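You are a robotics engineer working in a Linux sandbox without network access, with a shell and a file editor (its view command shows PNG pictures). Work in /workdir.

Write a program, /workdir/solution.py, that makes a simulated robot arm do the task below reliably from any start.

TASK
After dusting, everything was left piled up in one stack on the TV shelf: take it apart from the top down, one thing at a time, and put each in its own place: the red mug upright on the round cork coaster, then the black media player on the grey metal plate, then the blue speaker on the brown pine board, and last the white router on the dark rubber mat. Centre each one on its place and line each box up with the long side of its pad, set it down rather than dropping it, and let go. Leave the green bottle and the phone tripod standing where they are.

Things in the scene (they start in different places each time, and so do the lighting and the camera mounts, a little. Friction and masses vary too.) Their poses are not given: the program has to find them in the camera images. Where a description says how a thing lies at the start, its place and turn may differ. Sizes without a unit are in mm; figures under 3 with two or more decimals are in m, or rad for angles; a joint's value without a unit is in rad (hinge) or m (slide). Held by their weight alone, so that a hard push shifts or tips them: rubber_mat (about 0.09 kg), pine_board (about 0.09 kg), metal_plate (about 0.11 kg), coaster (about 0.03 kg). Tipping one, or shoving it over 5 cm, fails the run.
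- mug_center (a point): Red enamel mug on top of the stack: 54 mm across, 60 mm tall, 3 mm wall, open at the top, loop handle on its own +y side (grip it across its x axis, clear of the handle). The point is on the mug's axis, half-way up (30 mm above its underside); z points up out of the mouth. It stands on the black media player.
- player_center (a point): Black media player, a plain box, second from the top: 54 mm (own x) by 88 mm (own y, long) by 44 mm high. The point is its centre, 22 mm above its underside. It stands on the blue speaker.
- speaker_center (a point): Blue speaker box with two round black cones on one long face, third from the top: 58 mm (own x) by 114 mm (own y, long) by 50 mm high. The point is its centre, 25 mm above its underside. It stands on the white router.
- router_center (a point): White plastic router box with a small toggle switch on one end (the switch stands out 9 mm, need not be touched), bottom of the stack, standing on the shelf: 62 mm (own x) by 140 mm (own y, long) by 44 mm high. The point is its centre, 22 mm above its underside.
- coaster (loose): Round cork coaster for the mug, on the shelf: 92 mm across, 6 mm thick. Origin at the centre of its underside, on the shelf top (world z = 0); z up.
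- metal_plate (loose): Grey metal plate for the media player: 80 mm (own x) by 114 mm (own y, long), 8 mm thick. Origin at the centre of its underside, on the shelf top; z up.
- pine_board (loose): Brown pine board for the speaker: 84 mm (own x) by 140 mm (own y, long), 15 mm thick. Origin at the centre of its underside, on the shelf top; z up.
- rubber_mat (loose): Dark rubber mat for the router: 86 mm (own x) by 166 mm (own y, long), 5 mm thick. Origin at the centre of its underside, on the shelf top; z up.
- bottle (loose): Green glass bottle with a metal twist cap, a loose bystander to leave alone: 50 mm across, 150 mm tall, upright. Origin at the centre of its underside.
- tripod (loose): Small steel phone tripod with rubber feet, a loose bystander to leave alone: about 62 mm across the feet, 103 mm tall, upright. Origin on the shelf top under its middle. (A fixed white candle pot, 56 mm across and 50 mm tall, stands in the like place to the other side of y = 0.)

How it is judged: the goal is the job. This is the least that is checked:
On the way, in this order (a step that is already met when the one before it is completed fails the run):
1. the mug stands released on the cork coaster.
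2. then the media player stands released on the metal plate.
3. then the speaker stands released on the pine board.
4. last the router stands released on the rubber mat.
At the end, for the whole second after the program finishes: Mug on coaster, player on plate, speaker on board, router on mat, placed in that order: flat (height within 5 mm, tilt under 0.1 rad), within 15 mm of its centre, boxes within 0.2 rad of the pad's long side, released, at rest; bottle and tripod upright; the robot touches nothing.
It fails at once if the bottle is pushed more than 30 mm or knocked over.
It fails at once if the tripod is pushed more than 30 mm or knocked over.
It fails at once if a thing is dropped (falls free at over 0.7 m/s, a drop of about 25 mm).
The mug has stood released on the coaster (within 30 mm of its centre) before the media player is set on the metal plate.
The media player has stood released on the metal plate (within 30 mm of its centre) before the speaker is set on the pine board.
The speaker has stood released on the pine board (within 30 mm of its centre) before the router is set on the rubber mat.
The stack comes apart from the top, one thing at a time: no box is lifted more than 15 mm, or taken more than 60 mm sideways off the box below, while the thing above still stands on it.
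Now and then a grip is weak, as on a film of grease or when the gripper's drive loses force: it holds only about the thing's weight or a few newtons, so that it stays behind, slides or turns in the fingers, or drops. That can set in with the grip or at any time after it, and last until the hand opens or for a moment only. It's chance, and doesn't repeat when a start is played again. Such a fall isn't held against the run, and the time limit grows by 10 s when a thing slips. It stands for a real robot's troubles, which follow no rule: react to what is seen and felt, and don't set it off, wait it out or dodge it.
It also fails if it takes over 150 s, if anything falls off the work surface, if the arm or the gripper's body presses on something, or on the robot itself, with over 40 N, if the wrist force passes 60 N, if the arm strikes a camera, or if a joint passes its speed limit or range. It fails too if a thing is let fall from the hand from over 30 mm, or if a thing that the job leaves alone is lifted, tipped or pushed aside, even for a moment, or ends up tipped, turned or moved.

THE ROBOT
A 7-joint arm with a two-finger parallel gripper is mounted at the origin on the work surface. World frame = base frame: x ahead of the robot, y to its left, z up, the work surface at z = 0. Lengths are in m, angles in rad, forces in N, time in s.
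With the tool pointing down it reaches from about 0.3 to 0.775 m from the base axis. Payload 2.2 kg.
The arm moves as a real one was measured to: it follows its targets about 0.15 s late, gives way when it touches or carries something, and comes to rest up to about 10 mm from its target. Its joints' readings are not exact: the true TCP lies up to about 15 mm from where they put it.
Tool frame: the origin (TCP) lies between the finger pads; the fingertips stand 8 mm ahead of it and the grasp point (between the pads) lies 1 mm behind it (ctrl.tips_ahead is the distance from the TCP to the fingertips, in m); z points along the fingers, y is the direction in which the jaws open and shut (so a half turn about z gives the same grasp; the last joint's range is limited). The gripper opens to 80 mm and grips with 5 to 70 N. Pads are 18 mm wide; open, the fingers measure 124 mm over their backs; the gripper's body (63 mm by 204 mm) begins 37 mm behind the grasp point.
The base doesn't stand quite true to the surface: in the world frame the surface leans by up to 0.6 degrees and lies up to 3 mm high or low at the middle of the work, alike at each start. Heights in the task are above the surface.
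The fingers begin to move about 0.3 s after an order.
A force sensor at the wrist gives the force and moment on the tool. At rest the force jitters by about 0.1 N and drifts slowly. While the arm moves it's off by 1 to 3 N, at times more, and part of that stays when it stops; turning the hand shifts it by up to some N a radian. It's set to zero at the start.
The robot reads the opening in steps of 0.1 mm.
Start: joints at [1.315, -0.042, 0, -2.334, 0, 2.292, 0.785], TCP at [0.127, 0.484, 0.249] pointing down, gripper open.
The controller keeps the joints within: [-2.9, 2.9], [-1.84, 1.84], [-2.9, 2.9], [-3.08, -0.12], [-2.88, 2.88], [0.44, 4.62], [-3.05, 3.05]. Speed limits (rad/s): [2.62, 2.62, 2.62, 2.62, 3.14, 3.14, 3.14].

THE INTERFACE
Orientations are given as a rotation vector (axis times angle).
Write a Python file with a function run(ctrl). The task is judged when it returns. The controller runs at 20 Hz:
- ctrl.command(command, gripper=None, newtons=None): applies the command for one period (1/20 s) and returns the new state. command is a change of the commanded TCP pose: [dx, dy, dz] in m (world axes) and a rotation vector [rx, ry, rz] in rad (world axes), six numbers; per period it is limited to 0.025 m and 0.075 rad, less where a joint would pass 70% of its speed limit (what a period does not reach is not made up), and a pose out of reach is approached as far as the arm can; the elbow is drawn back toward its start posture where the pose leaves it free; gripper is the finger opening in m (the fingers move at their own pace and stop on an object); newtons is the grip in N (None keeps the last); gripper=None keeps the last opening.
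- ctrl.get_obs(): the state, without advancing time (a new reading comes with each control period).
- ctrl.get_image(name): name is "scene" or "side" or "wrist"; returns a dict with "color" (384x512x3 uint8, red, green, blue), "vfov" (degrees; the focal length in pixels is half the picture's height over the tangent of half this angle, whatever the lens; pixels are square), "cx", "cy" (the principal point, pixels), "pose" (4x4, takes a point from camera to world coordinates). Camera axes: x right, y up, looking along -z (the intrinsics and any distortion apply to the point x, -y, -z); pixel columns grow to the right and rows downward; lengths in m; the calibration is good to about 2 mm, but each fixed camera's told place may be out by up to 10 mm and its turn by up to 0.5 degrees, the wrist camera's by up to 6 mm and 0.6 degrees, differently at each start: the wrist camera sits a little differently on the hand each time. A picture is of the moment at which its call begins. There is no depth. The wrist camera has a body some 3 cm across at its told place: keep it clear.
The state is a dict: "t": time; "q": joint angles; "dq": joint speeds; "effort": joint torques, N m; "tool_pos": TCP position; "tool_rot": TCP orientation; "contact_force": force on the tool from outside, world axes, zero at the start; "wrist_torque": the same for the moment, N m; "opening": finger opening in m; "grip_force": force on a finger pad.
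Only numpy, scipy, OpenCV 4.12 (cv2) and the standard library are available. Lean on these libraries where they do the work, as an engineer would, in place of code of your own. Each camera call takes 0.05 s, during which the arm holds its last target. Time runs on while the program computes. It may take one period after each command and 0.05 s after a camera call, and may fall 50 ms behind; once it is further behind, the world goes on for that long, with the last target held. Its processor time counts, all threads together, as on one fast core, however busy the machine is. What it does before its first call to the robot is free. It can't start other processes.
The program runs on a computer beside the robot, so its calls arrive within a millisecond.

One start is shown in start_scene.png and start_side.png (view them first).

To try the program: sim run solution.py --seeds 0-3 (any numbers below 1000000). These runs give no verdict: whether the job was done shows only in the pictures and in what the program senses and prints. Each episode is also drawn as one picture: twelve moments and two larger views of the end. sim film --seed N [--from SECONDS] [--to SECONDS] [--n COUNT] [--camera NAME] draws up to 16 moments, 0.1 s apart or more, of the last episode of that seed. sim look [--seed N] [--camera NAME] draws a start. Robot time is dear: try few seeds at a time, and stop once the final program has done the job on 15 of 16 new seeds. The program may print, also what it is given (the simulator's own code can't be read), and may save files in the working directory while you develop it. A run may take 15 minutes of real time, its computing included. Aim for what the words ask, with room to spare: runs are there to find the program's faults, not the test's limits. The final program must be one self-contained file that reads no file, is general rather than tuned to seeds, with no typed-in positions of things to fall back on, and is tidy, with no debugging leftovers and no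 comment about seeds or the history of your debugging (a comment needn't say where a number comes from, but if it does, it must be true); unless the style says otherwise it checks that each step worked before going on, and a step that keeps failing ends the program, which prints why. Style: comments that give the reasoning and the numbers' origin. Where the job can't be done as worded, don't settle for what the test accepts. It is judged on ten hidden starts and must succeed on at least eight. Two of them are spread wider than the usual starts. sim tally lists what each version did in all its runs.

View /workdir/start_scene.png

View /workdir/start_side.png

```bash
cd /workdir; ls -la; sim --help; sim run --help; sim look --help; sim film --help; nproc; python3 -c "import cv2,scipy,numpy;print(cv2.__version__,scipy.__version__,numpy.__version__)"
```

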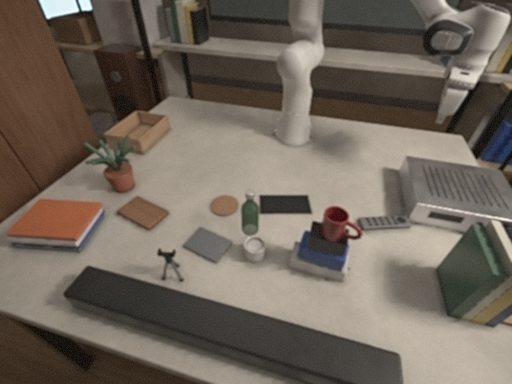

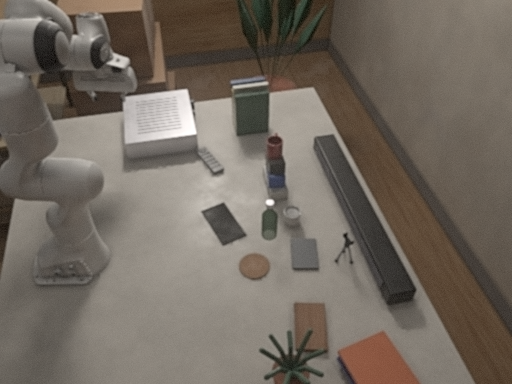

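```text
total 540
drwxr-xr-x  3 agent agent   4096 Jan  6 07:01 .
drwxr-xr-x 23 root  root    4096 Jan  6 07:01 ..
drwxr-xr-x  2 agent agent   4096 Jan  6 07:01 pics
-rw-r--r--  1 agent agent 270315 Jan  1  1970 start_scene.png
-rw-r--r--  1 agent agent 268354 Jan  1  1970 start_side.png
usage: sim [-h] {run,look,film,tally} ...

positional arguments:
  {run,look,film,tally}

options:
  -h, --help            show this help message and exit
usage: sim run [-h] [--seeds SEEDS] [--film] program

positional arguments:
  program

options:
  -h, --help     show this help message and exit
  --seeds SEEDS
  --film
usage: sim look [-h] [--seed SEED] [--camera CAMERA]

options:
  -h, --help       show this help message and exit
  --seed SEED
  --camera CAMERA
usage: sim film [-h] [--seed SEED] [--from START] [--to STOP] [--n N]
                [--camera CAMERA]

options:
  -h, --help       show this help message and exit
  --seed SEED
  --from START
  --to STOP
  --n N
  --camera CAMERA
4
4.12.0 1.16.1 2.3.5
```

```bash
cd /workdir; for s in 0 1 2; do sim look --seed $s; done; sim look --seed 0 --camera wrist; ls -la pics; sim tally
```

```text
picture: /workdir/pics/look_1.png
picture: /workdir/pics/look_2.png
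picture: /workdir/pics/look_3.png
picture: /workdir/pics/look_4.png
total 1036
drwxr-xr-x 2 agent agent   4096 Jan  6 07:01 .
drwxr-xr-x 3 agent agent   4096 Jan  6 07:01 ..
-rw-r--r-- 1 agent agent 261978 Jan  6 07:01 look_1.png
-rw-r--r-- 1 agent agent 265699 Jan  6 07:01 look_2.png
-rw-r--r-- 1 agent agent 265426 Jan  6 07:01 look_3.png
-rw-r--r-- 1 agent agent 256197 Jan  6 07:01 look_4.png
no runs yet
```

```bash
cd /workdir; for s in 3 4 5 6 7 8 9 10 11; do sim look --seed $s >/dev/null; done; python3 -c "
import cv2,numpy as np
I=[cv2.imread(f'pics/look_{i}.png') for i in [1,2,3,5,6,7,8,9,10,11,12,13]]
print(I[0].shape)
cv2.imwrite('m.png',np.vstack([np.hstack(I[i:i+3]) for i in range(0,12,3)]))"
```

View /workdir/m.png

View /workdir/pics/look_4.png

```text
(384, 512, 3)
```

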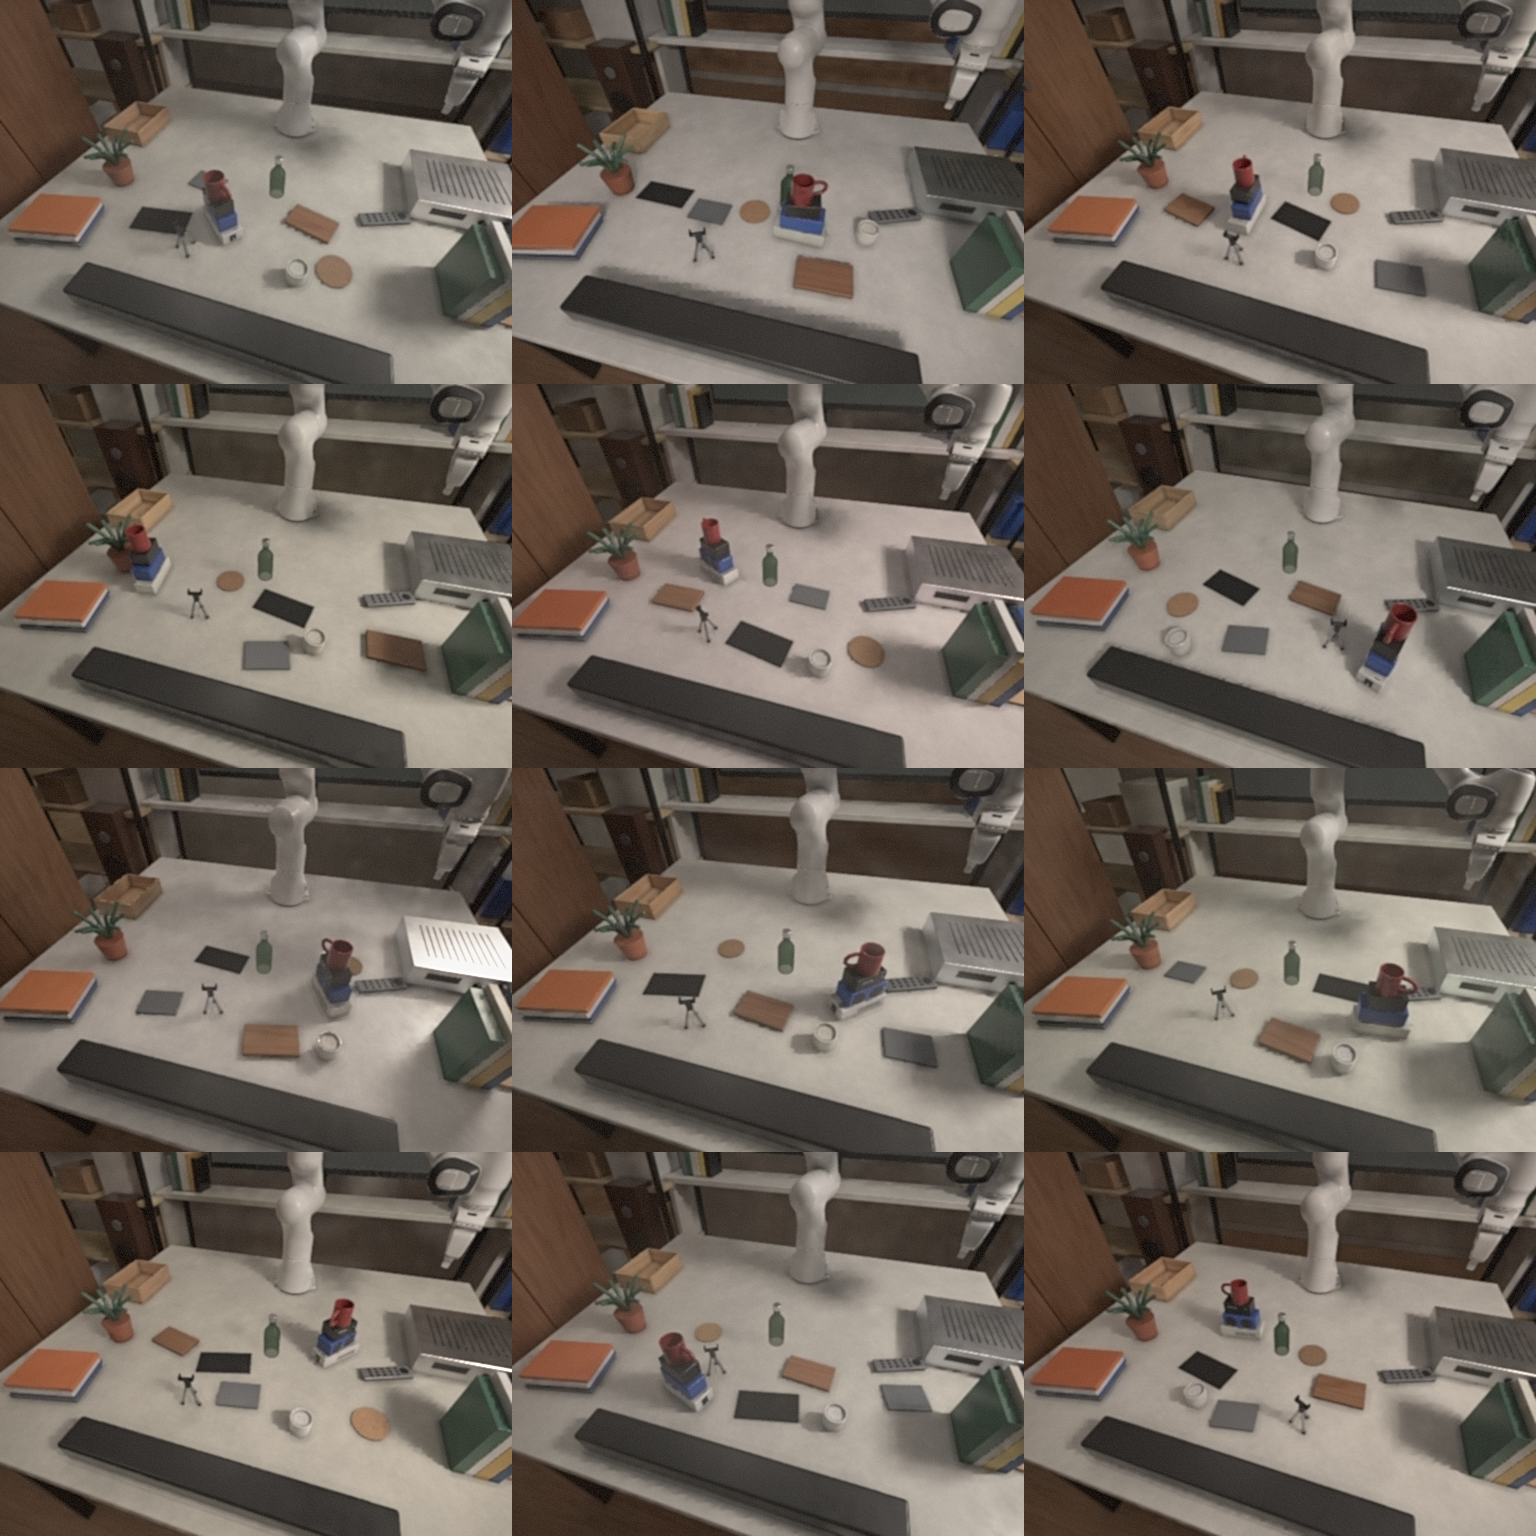

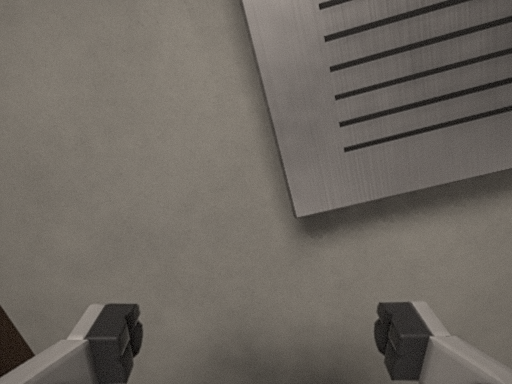

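```bash
cd /workdir; mkdir -p data; cat > probe.py <<'E'
import numpy as np, pickle, time
from scipy.spatial.transform import Rotation as R
def run(ctrl):
    np.set_printoptions(precision=4,suppress=True)
    o=ctrl.get_obs(); print(o, ctrl.tips_ahead, [a for a in dir(ctrl) if a[0]!='_'])
    D={'img':[],'log':[]}
    def snap(n):
        o=ctrl.get_obs(); im=ctrl.get_image(n); D['img'].append((n,im,o)); return im
    for n in ('scene','side','wrist'):
        im=snap(n); print(n,{k:v for k,v in im.items() if k!='color'})
    T=np.eye(4);T[:3,:3]=R.from_rotvec(o['tool_rot']).as_matrix();T[:3,3]=o['tool_pos']
    print(np.linalg.inv(T)@im['pose'])
    S={'p':np.array(o['tool_pos']),'r':R.from_rotvec(o['tool_rot'])}
    def move(p,yaw,t):
        r=R.from_euler('z',yaw)*R.from_euler('x',np.pi)
        p0,r0=S['p'],S['r'];dv=(r*r0.inv()).as_rotvec();n=int(t*20);pr=0
        for i in range(1,n+11):
            u=min(i/n,1);s=u*u*(3-2*u)
            o=ctrl.command(np.r_[(p-p0)*(s-pr),dv*(s-pr)]);pr=s
            D['log'].append((p0+(p-p0)*s,o))
        S['p'],S['r']=np.array(p),r
        print(o['t'],p,o['tool_pos']-p,(R.from_rotvec(o['tool_rot'])*r.inv()).as_rotvec(),o['q'],o['contact_force'])
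    move(np.array([.2,.45,.42]),1.2,1.2)
    move(np.array([.45,.2,.45]),0,2);snap('wrist')
    move(np.array([.45,0,.45]),0,1.2);snap('wrist')
    move(np.array([.45,-.2,.45]),0,1.2);snap('wrist')
    pickle.dump(D,open('data/probe_%d.pkl'%int(time.time()*10),'wb'))
E
sim run probe.py --seeds 0-1; ls data
```

```text
seed 0: ran (9.2 s)
  peaks (forces smoothed over 0.04 s; joint_speed as a share of its limit): {'wrist_N': 1.23, 'joint_speed': 0.18}
  printed:
    {'t': 0.0, 'q': array([ 1.3149, -0.0424,  0.0001, -2.3364, -0.    ,  2.2924,  0.7854]), 'dq': array([-0.0013, -0.0001, -0.0014, -0.0002,  0.0003,  0.0025,  0.0006]), 'effort': array([  0.2533, -27.0707,   0.2362,  21.0709,   0.4606,   2.3795,
             0.0487]), 'tool_pos': array([0.1263, 0.4829, 0.2486]), 'tool_rot': array([ 2.4858,  1.9193, -0.0021]), 'contact_force': array([0., 0., 0.]), 'wrist_torque': array([-0.0027, -0.0017, -0.004 ]), 'grip_force': 0.0, 'opening': 0.08054599999999999} 0.008 ['MotionError', 'command', 'get_image', 'get_obs', 'tips_ahead']
    scene {'vfov': 70.83144843678218, 'cx': 258.9871035263295, 'cy': 190.63123214464204, 'pose': array([[-0.2796, -0.6757,  0.682 ,  1.0273],
           [ 0.9601, -0.2016,  0.1939,  0.1409],
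           [ 0.0064,  0.709 ,  0.7051,  0.6448],
           [ 0.    ,  0.    ,  0.    ,  1.    ]])}
    side {'vfov': 44.952006405193444, 'cx': 253.23626053554014, 'cy': 205.4130027271684, 'pose': array([[ 0.977 ,  0.1488, -0.1526,  0.3165],
           [-0.2128,  0.7207, -0.6598, -0.9207],
           [ 0.0118,  0.6771,  0.7358,  1.1249],
           [ 0.    ,  0.    ,  0.    ,  1.    ]])}
    wrist {'vfov': 60.32548369560361, 'cx': 255.21909598062658, 'cy': 190.21594404262754, 'pose': array([[ 0.9676,  0.2354,  0.0911,  0.1473],
           [-0.2524,  0.9027,  0.3484,  0.5587],
           [-0.0002, -0.3601,  0.9329,  0.3327],
           [ 0.    ,  0.    ,  0.    ,  1.    ]])}
    [[ 0.0006  0.9335  0.3585  0.0785]
     [ 1.     -0.0007 -0.      0.0012]
     [ 0.0002  0.3585 -0.9335 -0.0842]
     [ 0.      0.      0.      1.    ]]
    1.85 [0.2  0.45 0.42] [-0.0016  0.0031 -0.0021] [ 0.0207  0.0052 -0.015 ] [ 1.227  -0.2204 -0.0673 -2.0834 -0.0019  1.8805  0.7621] [ 0.2578  0.3851 -0.3258]
    4.35 [0.45 0.2  0.45] [-0.0004  0.0007 -0.0022] [ 0.0075 -0.0188  0.0158] [ 0.6697 -0.2394 -0.2231 -2.0211 -0.0553  1.8073  1.2343] [ 0.6977 -0.8088 -0.2991]
    6.1 [0.45 0.   0.45] [ 0.004   0.0025 -0.0014] [-0.0021  0.001  -0.0138] [ 0.3263 -0.3513 -0.2726 -2.1144 -0.0967  1.773   0.8884] [ 0.8789 -0.2491  0.1377]
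    7.85 [ 0.45 -0.2   0.45] [-0.0038  0.0025 -0.0011] [-0.0133  0.0081 -0.0102] [-0.0394 -0.2465 -0.3303 -2.0113 -0.0965  1.7738  0.4549] [ 0.906  -0.5623  0.089 ]
seed 1: ran (9.2 s)
  peaks (forces smoothed over 0.04 s; joint_speed as a share of its limit): {'wrist_N': 1.24, 'joint_speed': 0.18}
  printed:
    {'t': 0.0, 'q': array([ 1.3149, -0.0424,  0.0001, -2.3365,  0.    ,  2.2924,  0.7854]), 'dq': array([-0.0011,  0.0004,  0.0012,  0.0009,  0.0005,  0.0015,  0.001 ]), 'effort': array([  0.2546, -27.0607,   0.241 ,  21.0828,   0.4695,   2.3833,
             0.0486]), 'tool_pos': array([0.1263, 0.4829, 0.2486]), 'tool_rot': array([ 2.4858,  1.9193, -0.0021]), 'contact_force': array([0., 0., 0.]), 'wrist_torque': array([ 0.004 , -0.009 ,  0.0027]), 'grip_force': 0.0, 'opening': 0.08054599999999999} 0.008 ['MotionError', 'command', 'get_image', 'get_obs', 'tips_ahead']
    scene {'vfov': 70.83144843678218, 'cx': 258.9871035263295, 'cy': 190.63123214464204, 'pose': array([[-0.2259, -0.6689,  0.7082,  1.0323],
           [ 0.9741, -0.1594,  0.1602,  0.1206],
           [ 0.0058,  0.726 ,  0.6876,  0.6026],
           [ 0.    ,  0.    ,  0.    ,  1.    ]])}
    side {'vfov': 44.952006405193444, 'cx': 253.23626053554014, 'cy': 205.4130027271684, 'pose': array([[ 0.9706,  0.1857, -0.153 ,  0.3161],
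           [-0.2404,  0.7201, -0.6509, -0.9068],
           [-0.0106,  0.6686,  0.7436,  1.1398],
           [ 0.    ,  0.    ,  0.    ,  1.    ]])}
    wrist {'vfov': 60.32548369560361, 'cx': 255.21909598062658, 'cy': 190.21594404262754, 'pose': array([[ 0.9676,  0.2354,  0.0911,  0.1473],
           [-0.2524,  0.9027,  0.3484,  0.5587],
           [-0.0002, -0.3601,  0.9329,  0.3327],
           [ 0.    ,  0.    ,  0.    ,  1.    ]])}
    [[ 0.0006  0.9335  0.3585  0.0785]
     [ 1.     -0.0007 -0.      0.0012]
     [ 0.0002  0.3585 -0.9335 -0.0842]
     [ 0.      0.      0.      1.    ]]
    1.85 [0.2  0.45 0.42] [-0.0016  0.0031 -0.0021] [ 0.0207  0.0052 -0.0151] [ 1.227  -0.2204 -0.0673 -2.0833 -0.0019  1.8805  0.7621] [0.0574 0.1376 0.1103]
    4.35 [0.45 0.2  0.45] [-0.0004  0.0007 -0.0022] [ 0.0076 -0.0188  0.0158] [ 0.6697 -0.2394 -0.2231 -2.0211 -0.0553  1.8073  1.2343] [-0.7228  0.1644  0.1997]
    6.1 [0.45 0.   0.45] [ 0.004   0.0025 -0.0014] [-0.0021  0.001  -0.0138] [ 0.3263 -0.3513 -0.2726 -2.1144 -0.0967  1.773   0.8884] [-0.8183  0.3319  0.2416]
    7.85 [ 0.45 -0.2   0.45] [-0.0038  0.0024 -0.0011] [-0.0134  0.008  -0.0102] [-0.0394 -0.2465 -0.3303 -2.0112 -0.0965  1.7738  0.4549] [-0.9403  0.3952  0.1268]
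seed 0 drawn, picture: /workdir/pics/film_2_0.png
seed 1 drawn, picture: /workdir/pics/film_2_1.png
2 run
probe_17992189661.pkl
probe_17992189663.pkl
```

```bash
cd /workdir; python3 -c "
import cv2,numpy as np,pickle,glob
rows=[]
for f in sorted(glob.glob('data/probe*')):
    D=pickle.load(open(f,'rb'));I=[i[1]['color'][...,::-1] for i in D['img']]
    rows+= [np.hstack(I[:3]),np.hstack(I[3:6])]
cv2.imwrite('m.png',np.vstack(rows))"
```

View /workdir/m.png

View /workdir/pics/film_2_0.png

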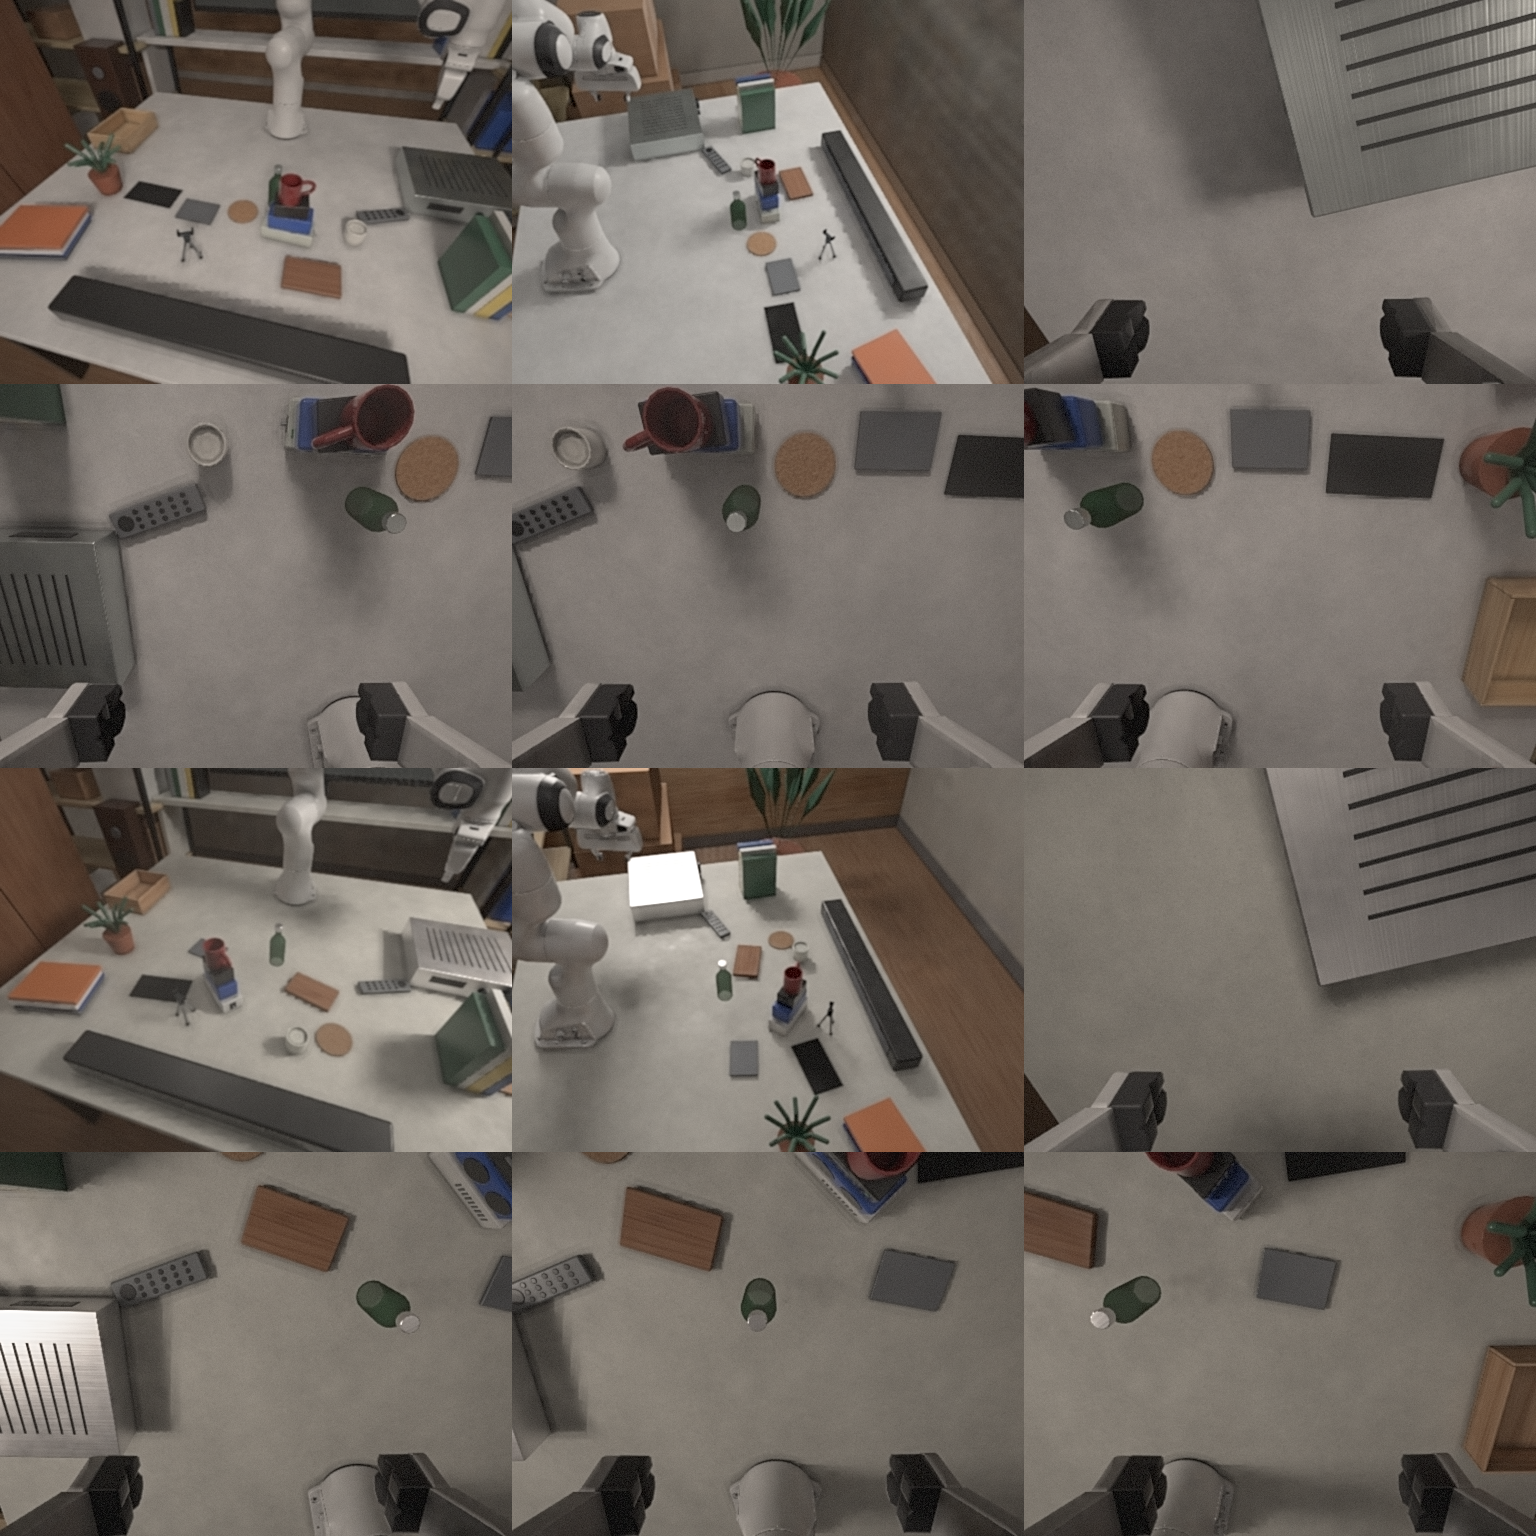

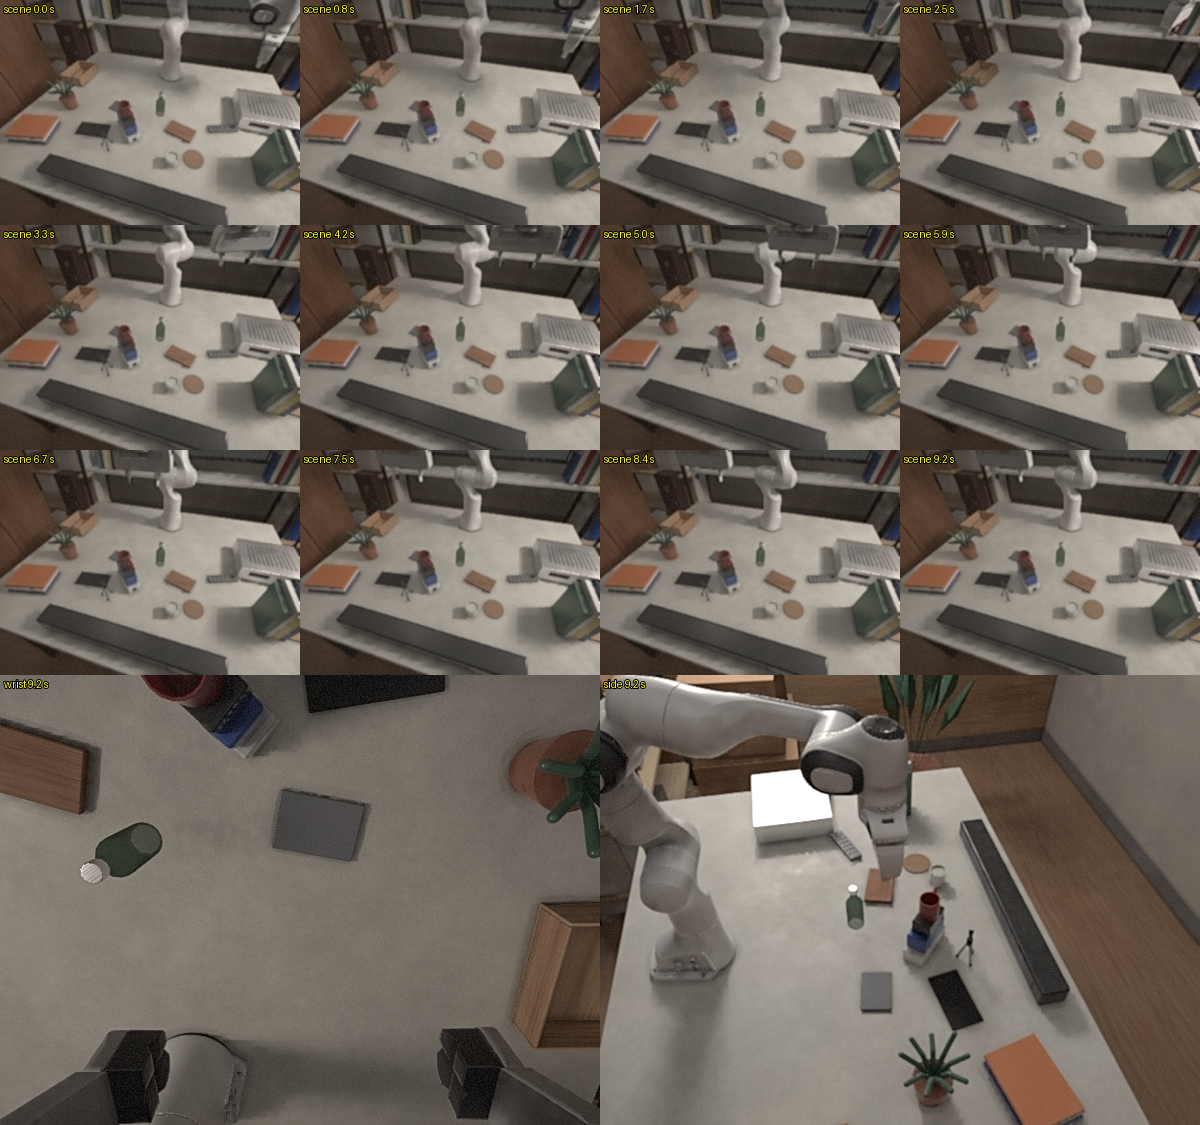

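```bash
cd /workdir; python3 -c "
import cv2,numpy as np,pickle,glob
np.set_printoptions(precision=4,suppress=True,linewidth=200)
rows=[]
for f in sorted(glob.glob('data/probe*')):
    D=pickle.load(open(f,'rb'))
    for k in (2,4):
        im=D['img'][k][1]['color'][...,::-1]
        I=np.hstack([im[280:,50:190],im[280:,330:470]]);I=(255*(I/255.)**.6).astype(np.uint8)
        rows.append(cv2.resize(I,None,fx=4,fy=4,interpolation=cv2.INTER_CUBIC))
cv2.imwrite('m.png',np.vstack(rows))
for p,o in D['log'][84:120]: print(round(o['t'],2),p,o['tool_pos']-p,o['contact_force'],o['wrist_torque'])
"
cat > probe.py <<'E'
import numpy as np, pickle, time, cv2
from scipy.spatial.transform import Rotation as R
def run(ctrl):
    np.set_printoptions(precision=4,suppress=True)
    o=ctrl.get_obs()
    D={'img':[],'log':[]}
    def snap(n):
        o=ctrl.get_obs(); im=ctrl.get_image(n); D['img'].append((n,im,o)); return im
    for n in ('scene','side','wrist'): snap(n)
    S={'p':np.array(o['tool_pos']),'r':R.from_rotvec(o['tool_rot'])}
    def move(p,yaw,pitch,t):
        r=R.from_euler('z',yaw)*R.from_euler('y',-pitch)*R.from_euler('x',np.pi)
        p0,r0=S['p'],S['r'];dv=(r*r0.inv()).as_rotvec();n=int(t*20);pr=0
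        for i in range(1,n+8):
            u=min(i/n,1);s=u*u*(3-2*u)
            o=ctrl.command(np.r_[(p-p0)*(s-pr),dv*(s-pr)]);pr=s
            D['log'].append((p0+(p-p0)*s,o))
        S['p'],S['r']=np.array(p),r
    move(np.array([.2,.45,.40]),1.2,0,.8)
    for y,t in ((.22,1.6),(0,1),(-.22,1)):
        move(np.array([.48,y,.45]),0,.366,t);im=snap('wrist')
    fn='data/surv_%d.pkl'%int(time.time()*1000);print(fn)
    pickle.dump(D,open(fn,'wb'))
E
sim run probe.py --seeds 2-7 | grep -v picture
```

View /workdir/m.png

```text
4.45 [0.45  0.199 0.45 ] [-0.0002  0.0012 -0.0021] [ 0.7656 -0.4507 -0.3453] [-0.0361 -0.0059 -0.0051]
4.5 [0.45   0.1961 0.45  ] [-0.0002  0.0039 -0.0021] [ 0.7644 -0.5167 -0.1685] [-0.0099 -0.0132  0.0015]
4.55 [0.45   0.1914 0.45  ] [-0.0001  0.0083 -0.0021] [ 0.8921  0.1345 -0.2759] [ 0.017  -0.0154 -0.0119]
4.6 [0.45   0.1852 0.45  ] [ 0.0001  0.0135 -0.0021] [ 0.7269  0.3666 -0.0123] [0.0531 0.0032 0.004 ]
4.65 [0.45   0.1776 0.45  ] [ 0.0006  0.0189 -0.0023] [ 0.7207  0.2476 -0.234 ] [0.0744 0.0113 0.0058]
4.7 [0.45   0.1688 0.45  ] [ 0.0016  0.0241 -0.0025] [ 0.0192 -0.6736  0.262 ] [ 0.0724  0.0132 -0.0162]
4.75 [0.45   0.1589 0.45  ] [ 0.003   0.0287 -0.0028] [-0.1181 -0.7866  0.6977] [ 0.0677 -0.0073 -0.0066]
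4.8 [0.45   0.1481 0.45  ] [ 0.0048  0.0327 -0.0031] [ 0.1646 -0.2694 -0.7794] [ 0.079  -0.0274 -0.0061]
4.85 [0.45   0.1367 0.45  ] [ 0.0065  0.0358 -0.0032] [ 1.0779 -0.6693 -0.6637] [ 0.0756 -0.0643 -0.0141]
4.9 [0.45   0.1248 0.45  ] [ 0.008   0.0379 -0.0032] [ 1.7113 -0.7252  0.475 ] [ 0.0697 -0.0584 -0.0178]
4.95 [0.45   0.1125 0.45  ] [ 0.009   0.0391 -0.0031] [1.5735 0.1616 0.062 ] [ 0.041  -0.0653  0.0018]
5.0 [0.45 0.1  0.45] [ 0.0097  0.0393 -0.0028] [ 2.2571 -1.2748  0.041 ] [ 0.0171 -0.0638  0.0041]
5.05 [0.45   0.0875 0.45  ] [ 0.0099  0.0389 -0.0024] [ 0.8744 -1.1522 -0.5839] [-0.008  -0.0789  0.0018]
5.1 [0.45   0.0752 0.45  ] [ 0.0098  0.0381 -0.0019] [-0.733  -0.3696 -1.6677] [-0.0306 -0.059  -0.0045]
5.15 [0.45   0.0633 0.45  ] [ 0.0094  0.0369 -0.0015] [-1.7553 -1.7343 -1.9469] [-0.0419 -0.0635 -0.0065]
5.2 [0.45   0.0519 0.45  ] [ 0.0089  0.0354 -0.0011] [ 0.9867 -2.7573 -1.1117] [-0.0563 -0.0598  0.0017]
5.25 [0.45   0.0411 0.45  ] [ 0.0083  0.0336 -0.0009] [ 0.8052 -3.319   0.8907] [-0.0672 -0.043  -0.0001]
5.3 [0.45   0.0312 0.45  ] [ 0.0077  0.0314 -0.0009] [ 1.5423 -2.0264 -0.4913] [-0.0736 -0.054  -0.0111]
5.35 [0.45   0.0224 0.45  ] [ 0.0071  0.0288 -0.0009] [ 0.9094 -1.183   1.094 ] [-0.0822 -0.0481 -0.008 ]
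5.4 [0.45   0.0148 0.45  ] [ 0.0066  0.0258 -0.001 ] [-0.3485 -0.2141 -1.4926] [-0.1017 -0.0456 -0.0022]
5.45 [0.45   0.0086 0.45  ] [ 0.0062  0.0224 -0.0011] [ 0.1279 -1.5534  0.4402] [-0.1086 -0.0285 -0.0152]
5.5 [0.45   0.0039 0.45  ] [ 0.0058  0.0186 -0.0013] [-0.3926 -2.3185  0.2657] [-0.1289 -0.0478 -0.0069]
5.55 [0.45  0.001 0.45 ] [ 0.0055  0.0143 -0.0014] [ 0.5766 -1.1726  1.3244] [-0.1203 -0.0417 -0.0055]
5.6 [0.45 0.   0.45] [ 0.0053  0.0096 -0.0015] [ 0.3772 -1.4988  0.4285] [-0.1285 -0.0364 -0.0127]
5.65 [0.45 0.   0.45] [ 0.0052  0.0054 -0.0016] [ 0.0713 -1.4627  0.5185] [-0.1209 -0.0404  0.0008]
5.7 [0.45 0.   0.45] [ 0.0052  0.0026 -0.0017] [ 0.6786 -1.7613  0.3964] [-0.134  -0.0403 -0.0136]
5.75 [0.45 0.   0.45] [ 0.0051  0.0013 -0.0018] [ 0.931  -1.7566  0.1215] [-0.1166 -0.0405 -0.0087]
5.8 [0.45 0.   0.45] [ 0.005   0.0011 -0.0019] [ 0.9113 -1.0942 -0.018 ] [-0.0966 -0.048  -0.0115]
5.85 [0.45 0.   0.45] [ 0.0048  0.0016 -0.0018] [ 0.8431 -0.9131 -0.1419] [-0.0473 -0.0446 -0.0103]
5.9 [0.45 0.   0.45] [ 0.0047  0.0024 -0.0018] [ 0.8153 -1.0718  0.3456] [-0.0371 -0.0583 -0.0121]
5.95 [0.45 0.   0.45] [ 0.0045  0.0029 -0.0016] [ 1.1885 -0.5567  0.2076] [-0.0163 -0.0417 -0.0129]
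6.0 [0.45 0.   0.45] [ 0.0043  0.0031 -0.0016] [ 1.1084 -0.3042  0.3548] [-0.0048 -0.0439 -0.0038]
6.05 [0.45 0.   0.45] [ 0.0042  0.0029 -0.0015] [ 0.6997 -0.5725  0.0876] [-0.0112 -0.0499 -0.0079]
6.1 [0.45 0.   0.45] [ 0.004   0.0025 -0.0014] [ 0.8789 -0.2491  0.1377] [-0.0141 -0.0431 -0.017 ]
6.2 [ 0.45  -0.001  0.45 ] [ 0.0037  0.0025 -0.0013] [ 0.6873 -0.7125  0.1126] [-0.0297 -0.044  -0.01  ]
6.25 [ 0.45   -0.0039  0.45  ] [ 0.0036  0.0051 -0.0012] [ 0.4693 -0.7299  0.0442] [-0.0212 -0.0391 -0.0057]
seed 2: ran (7.4 s)
  peaks (forces smoothed over 0.04 s; joint_speed as a share of its limit): {'wrist_N': 2.1, 'joint_speed': 0.25}
  printed:
    data/surv_1799219072687.pkl
seed 3: ran (7.4 s)
  peaks (forces smoothed over 0.04 s; joint_speed as a share of its limit): {'wrist_N': 2.11, 'joint_speed': 0.25}
  printed:
    data/surv_1799219071981.pkl
seed 4: ran (7.4 s)
  peaks (forces smoothed over 0.04 s; joint_speed as a share of its limit): {'wrist_N': 2.1, 'joint_speed': 0.25}
  printed:
    data/surv_1799219071609.pkl
seed 5: ran (7.4 s)
  peaks (forces smoothed over 0.04 s; joint_speed as a share of its limit): {'wrist_N': 2.1, 'joint_speed': 0.25}
  printed:
    data/surv_1799219071657.pkl
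seed 6: ran (7.4 s)
  peaks (forces smoothed over 0.04 s; joint_speed as a share of its limit): {'wrist_N': 2.11, 'joint_speed': 0.25}
  printed:
    data/surv_1799219077150.pkl
seed 7: ran (7.4 s)
  peaks (forces smoothed over 0.04 s; joint_speed as a share of its limit): {'wrist_N': 2.1, 'joint_speed': 0.25}
  printed:
    data/surv_1799219077030.pkl
6 run
```

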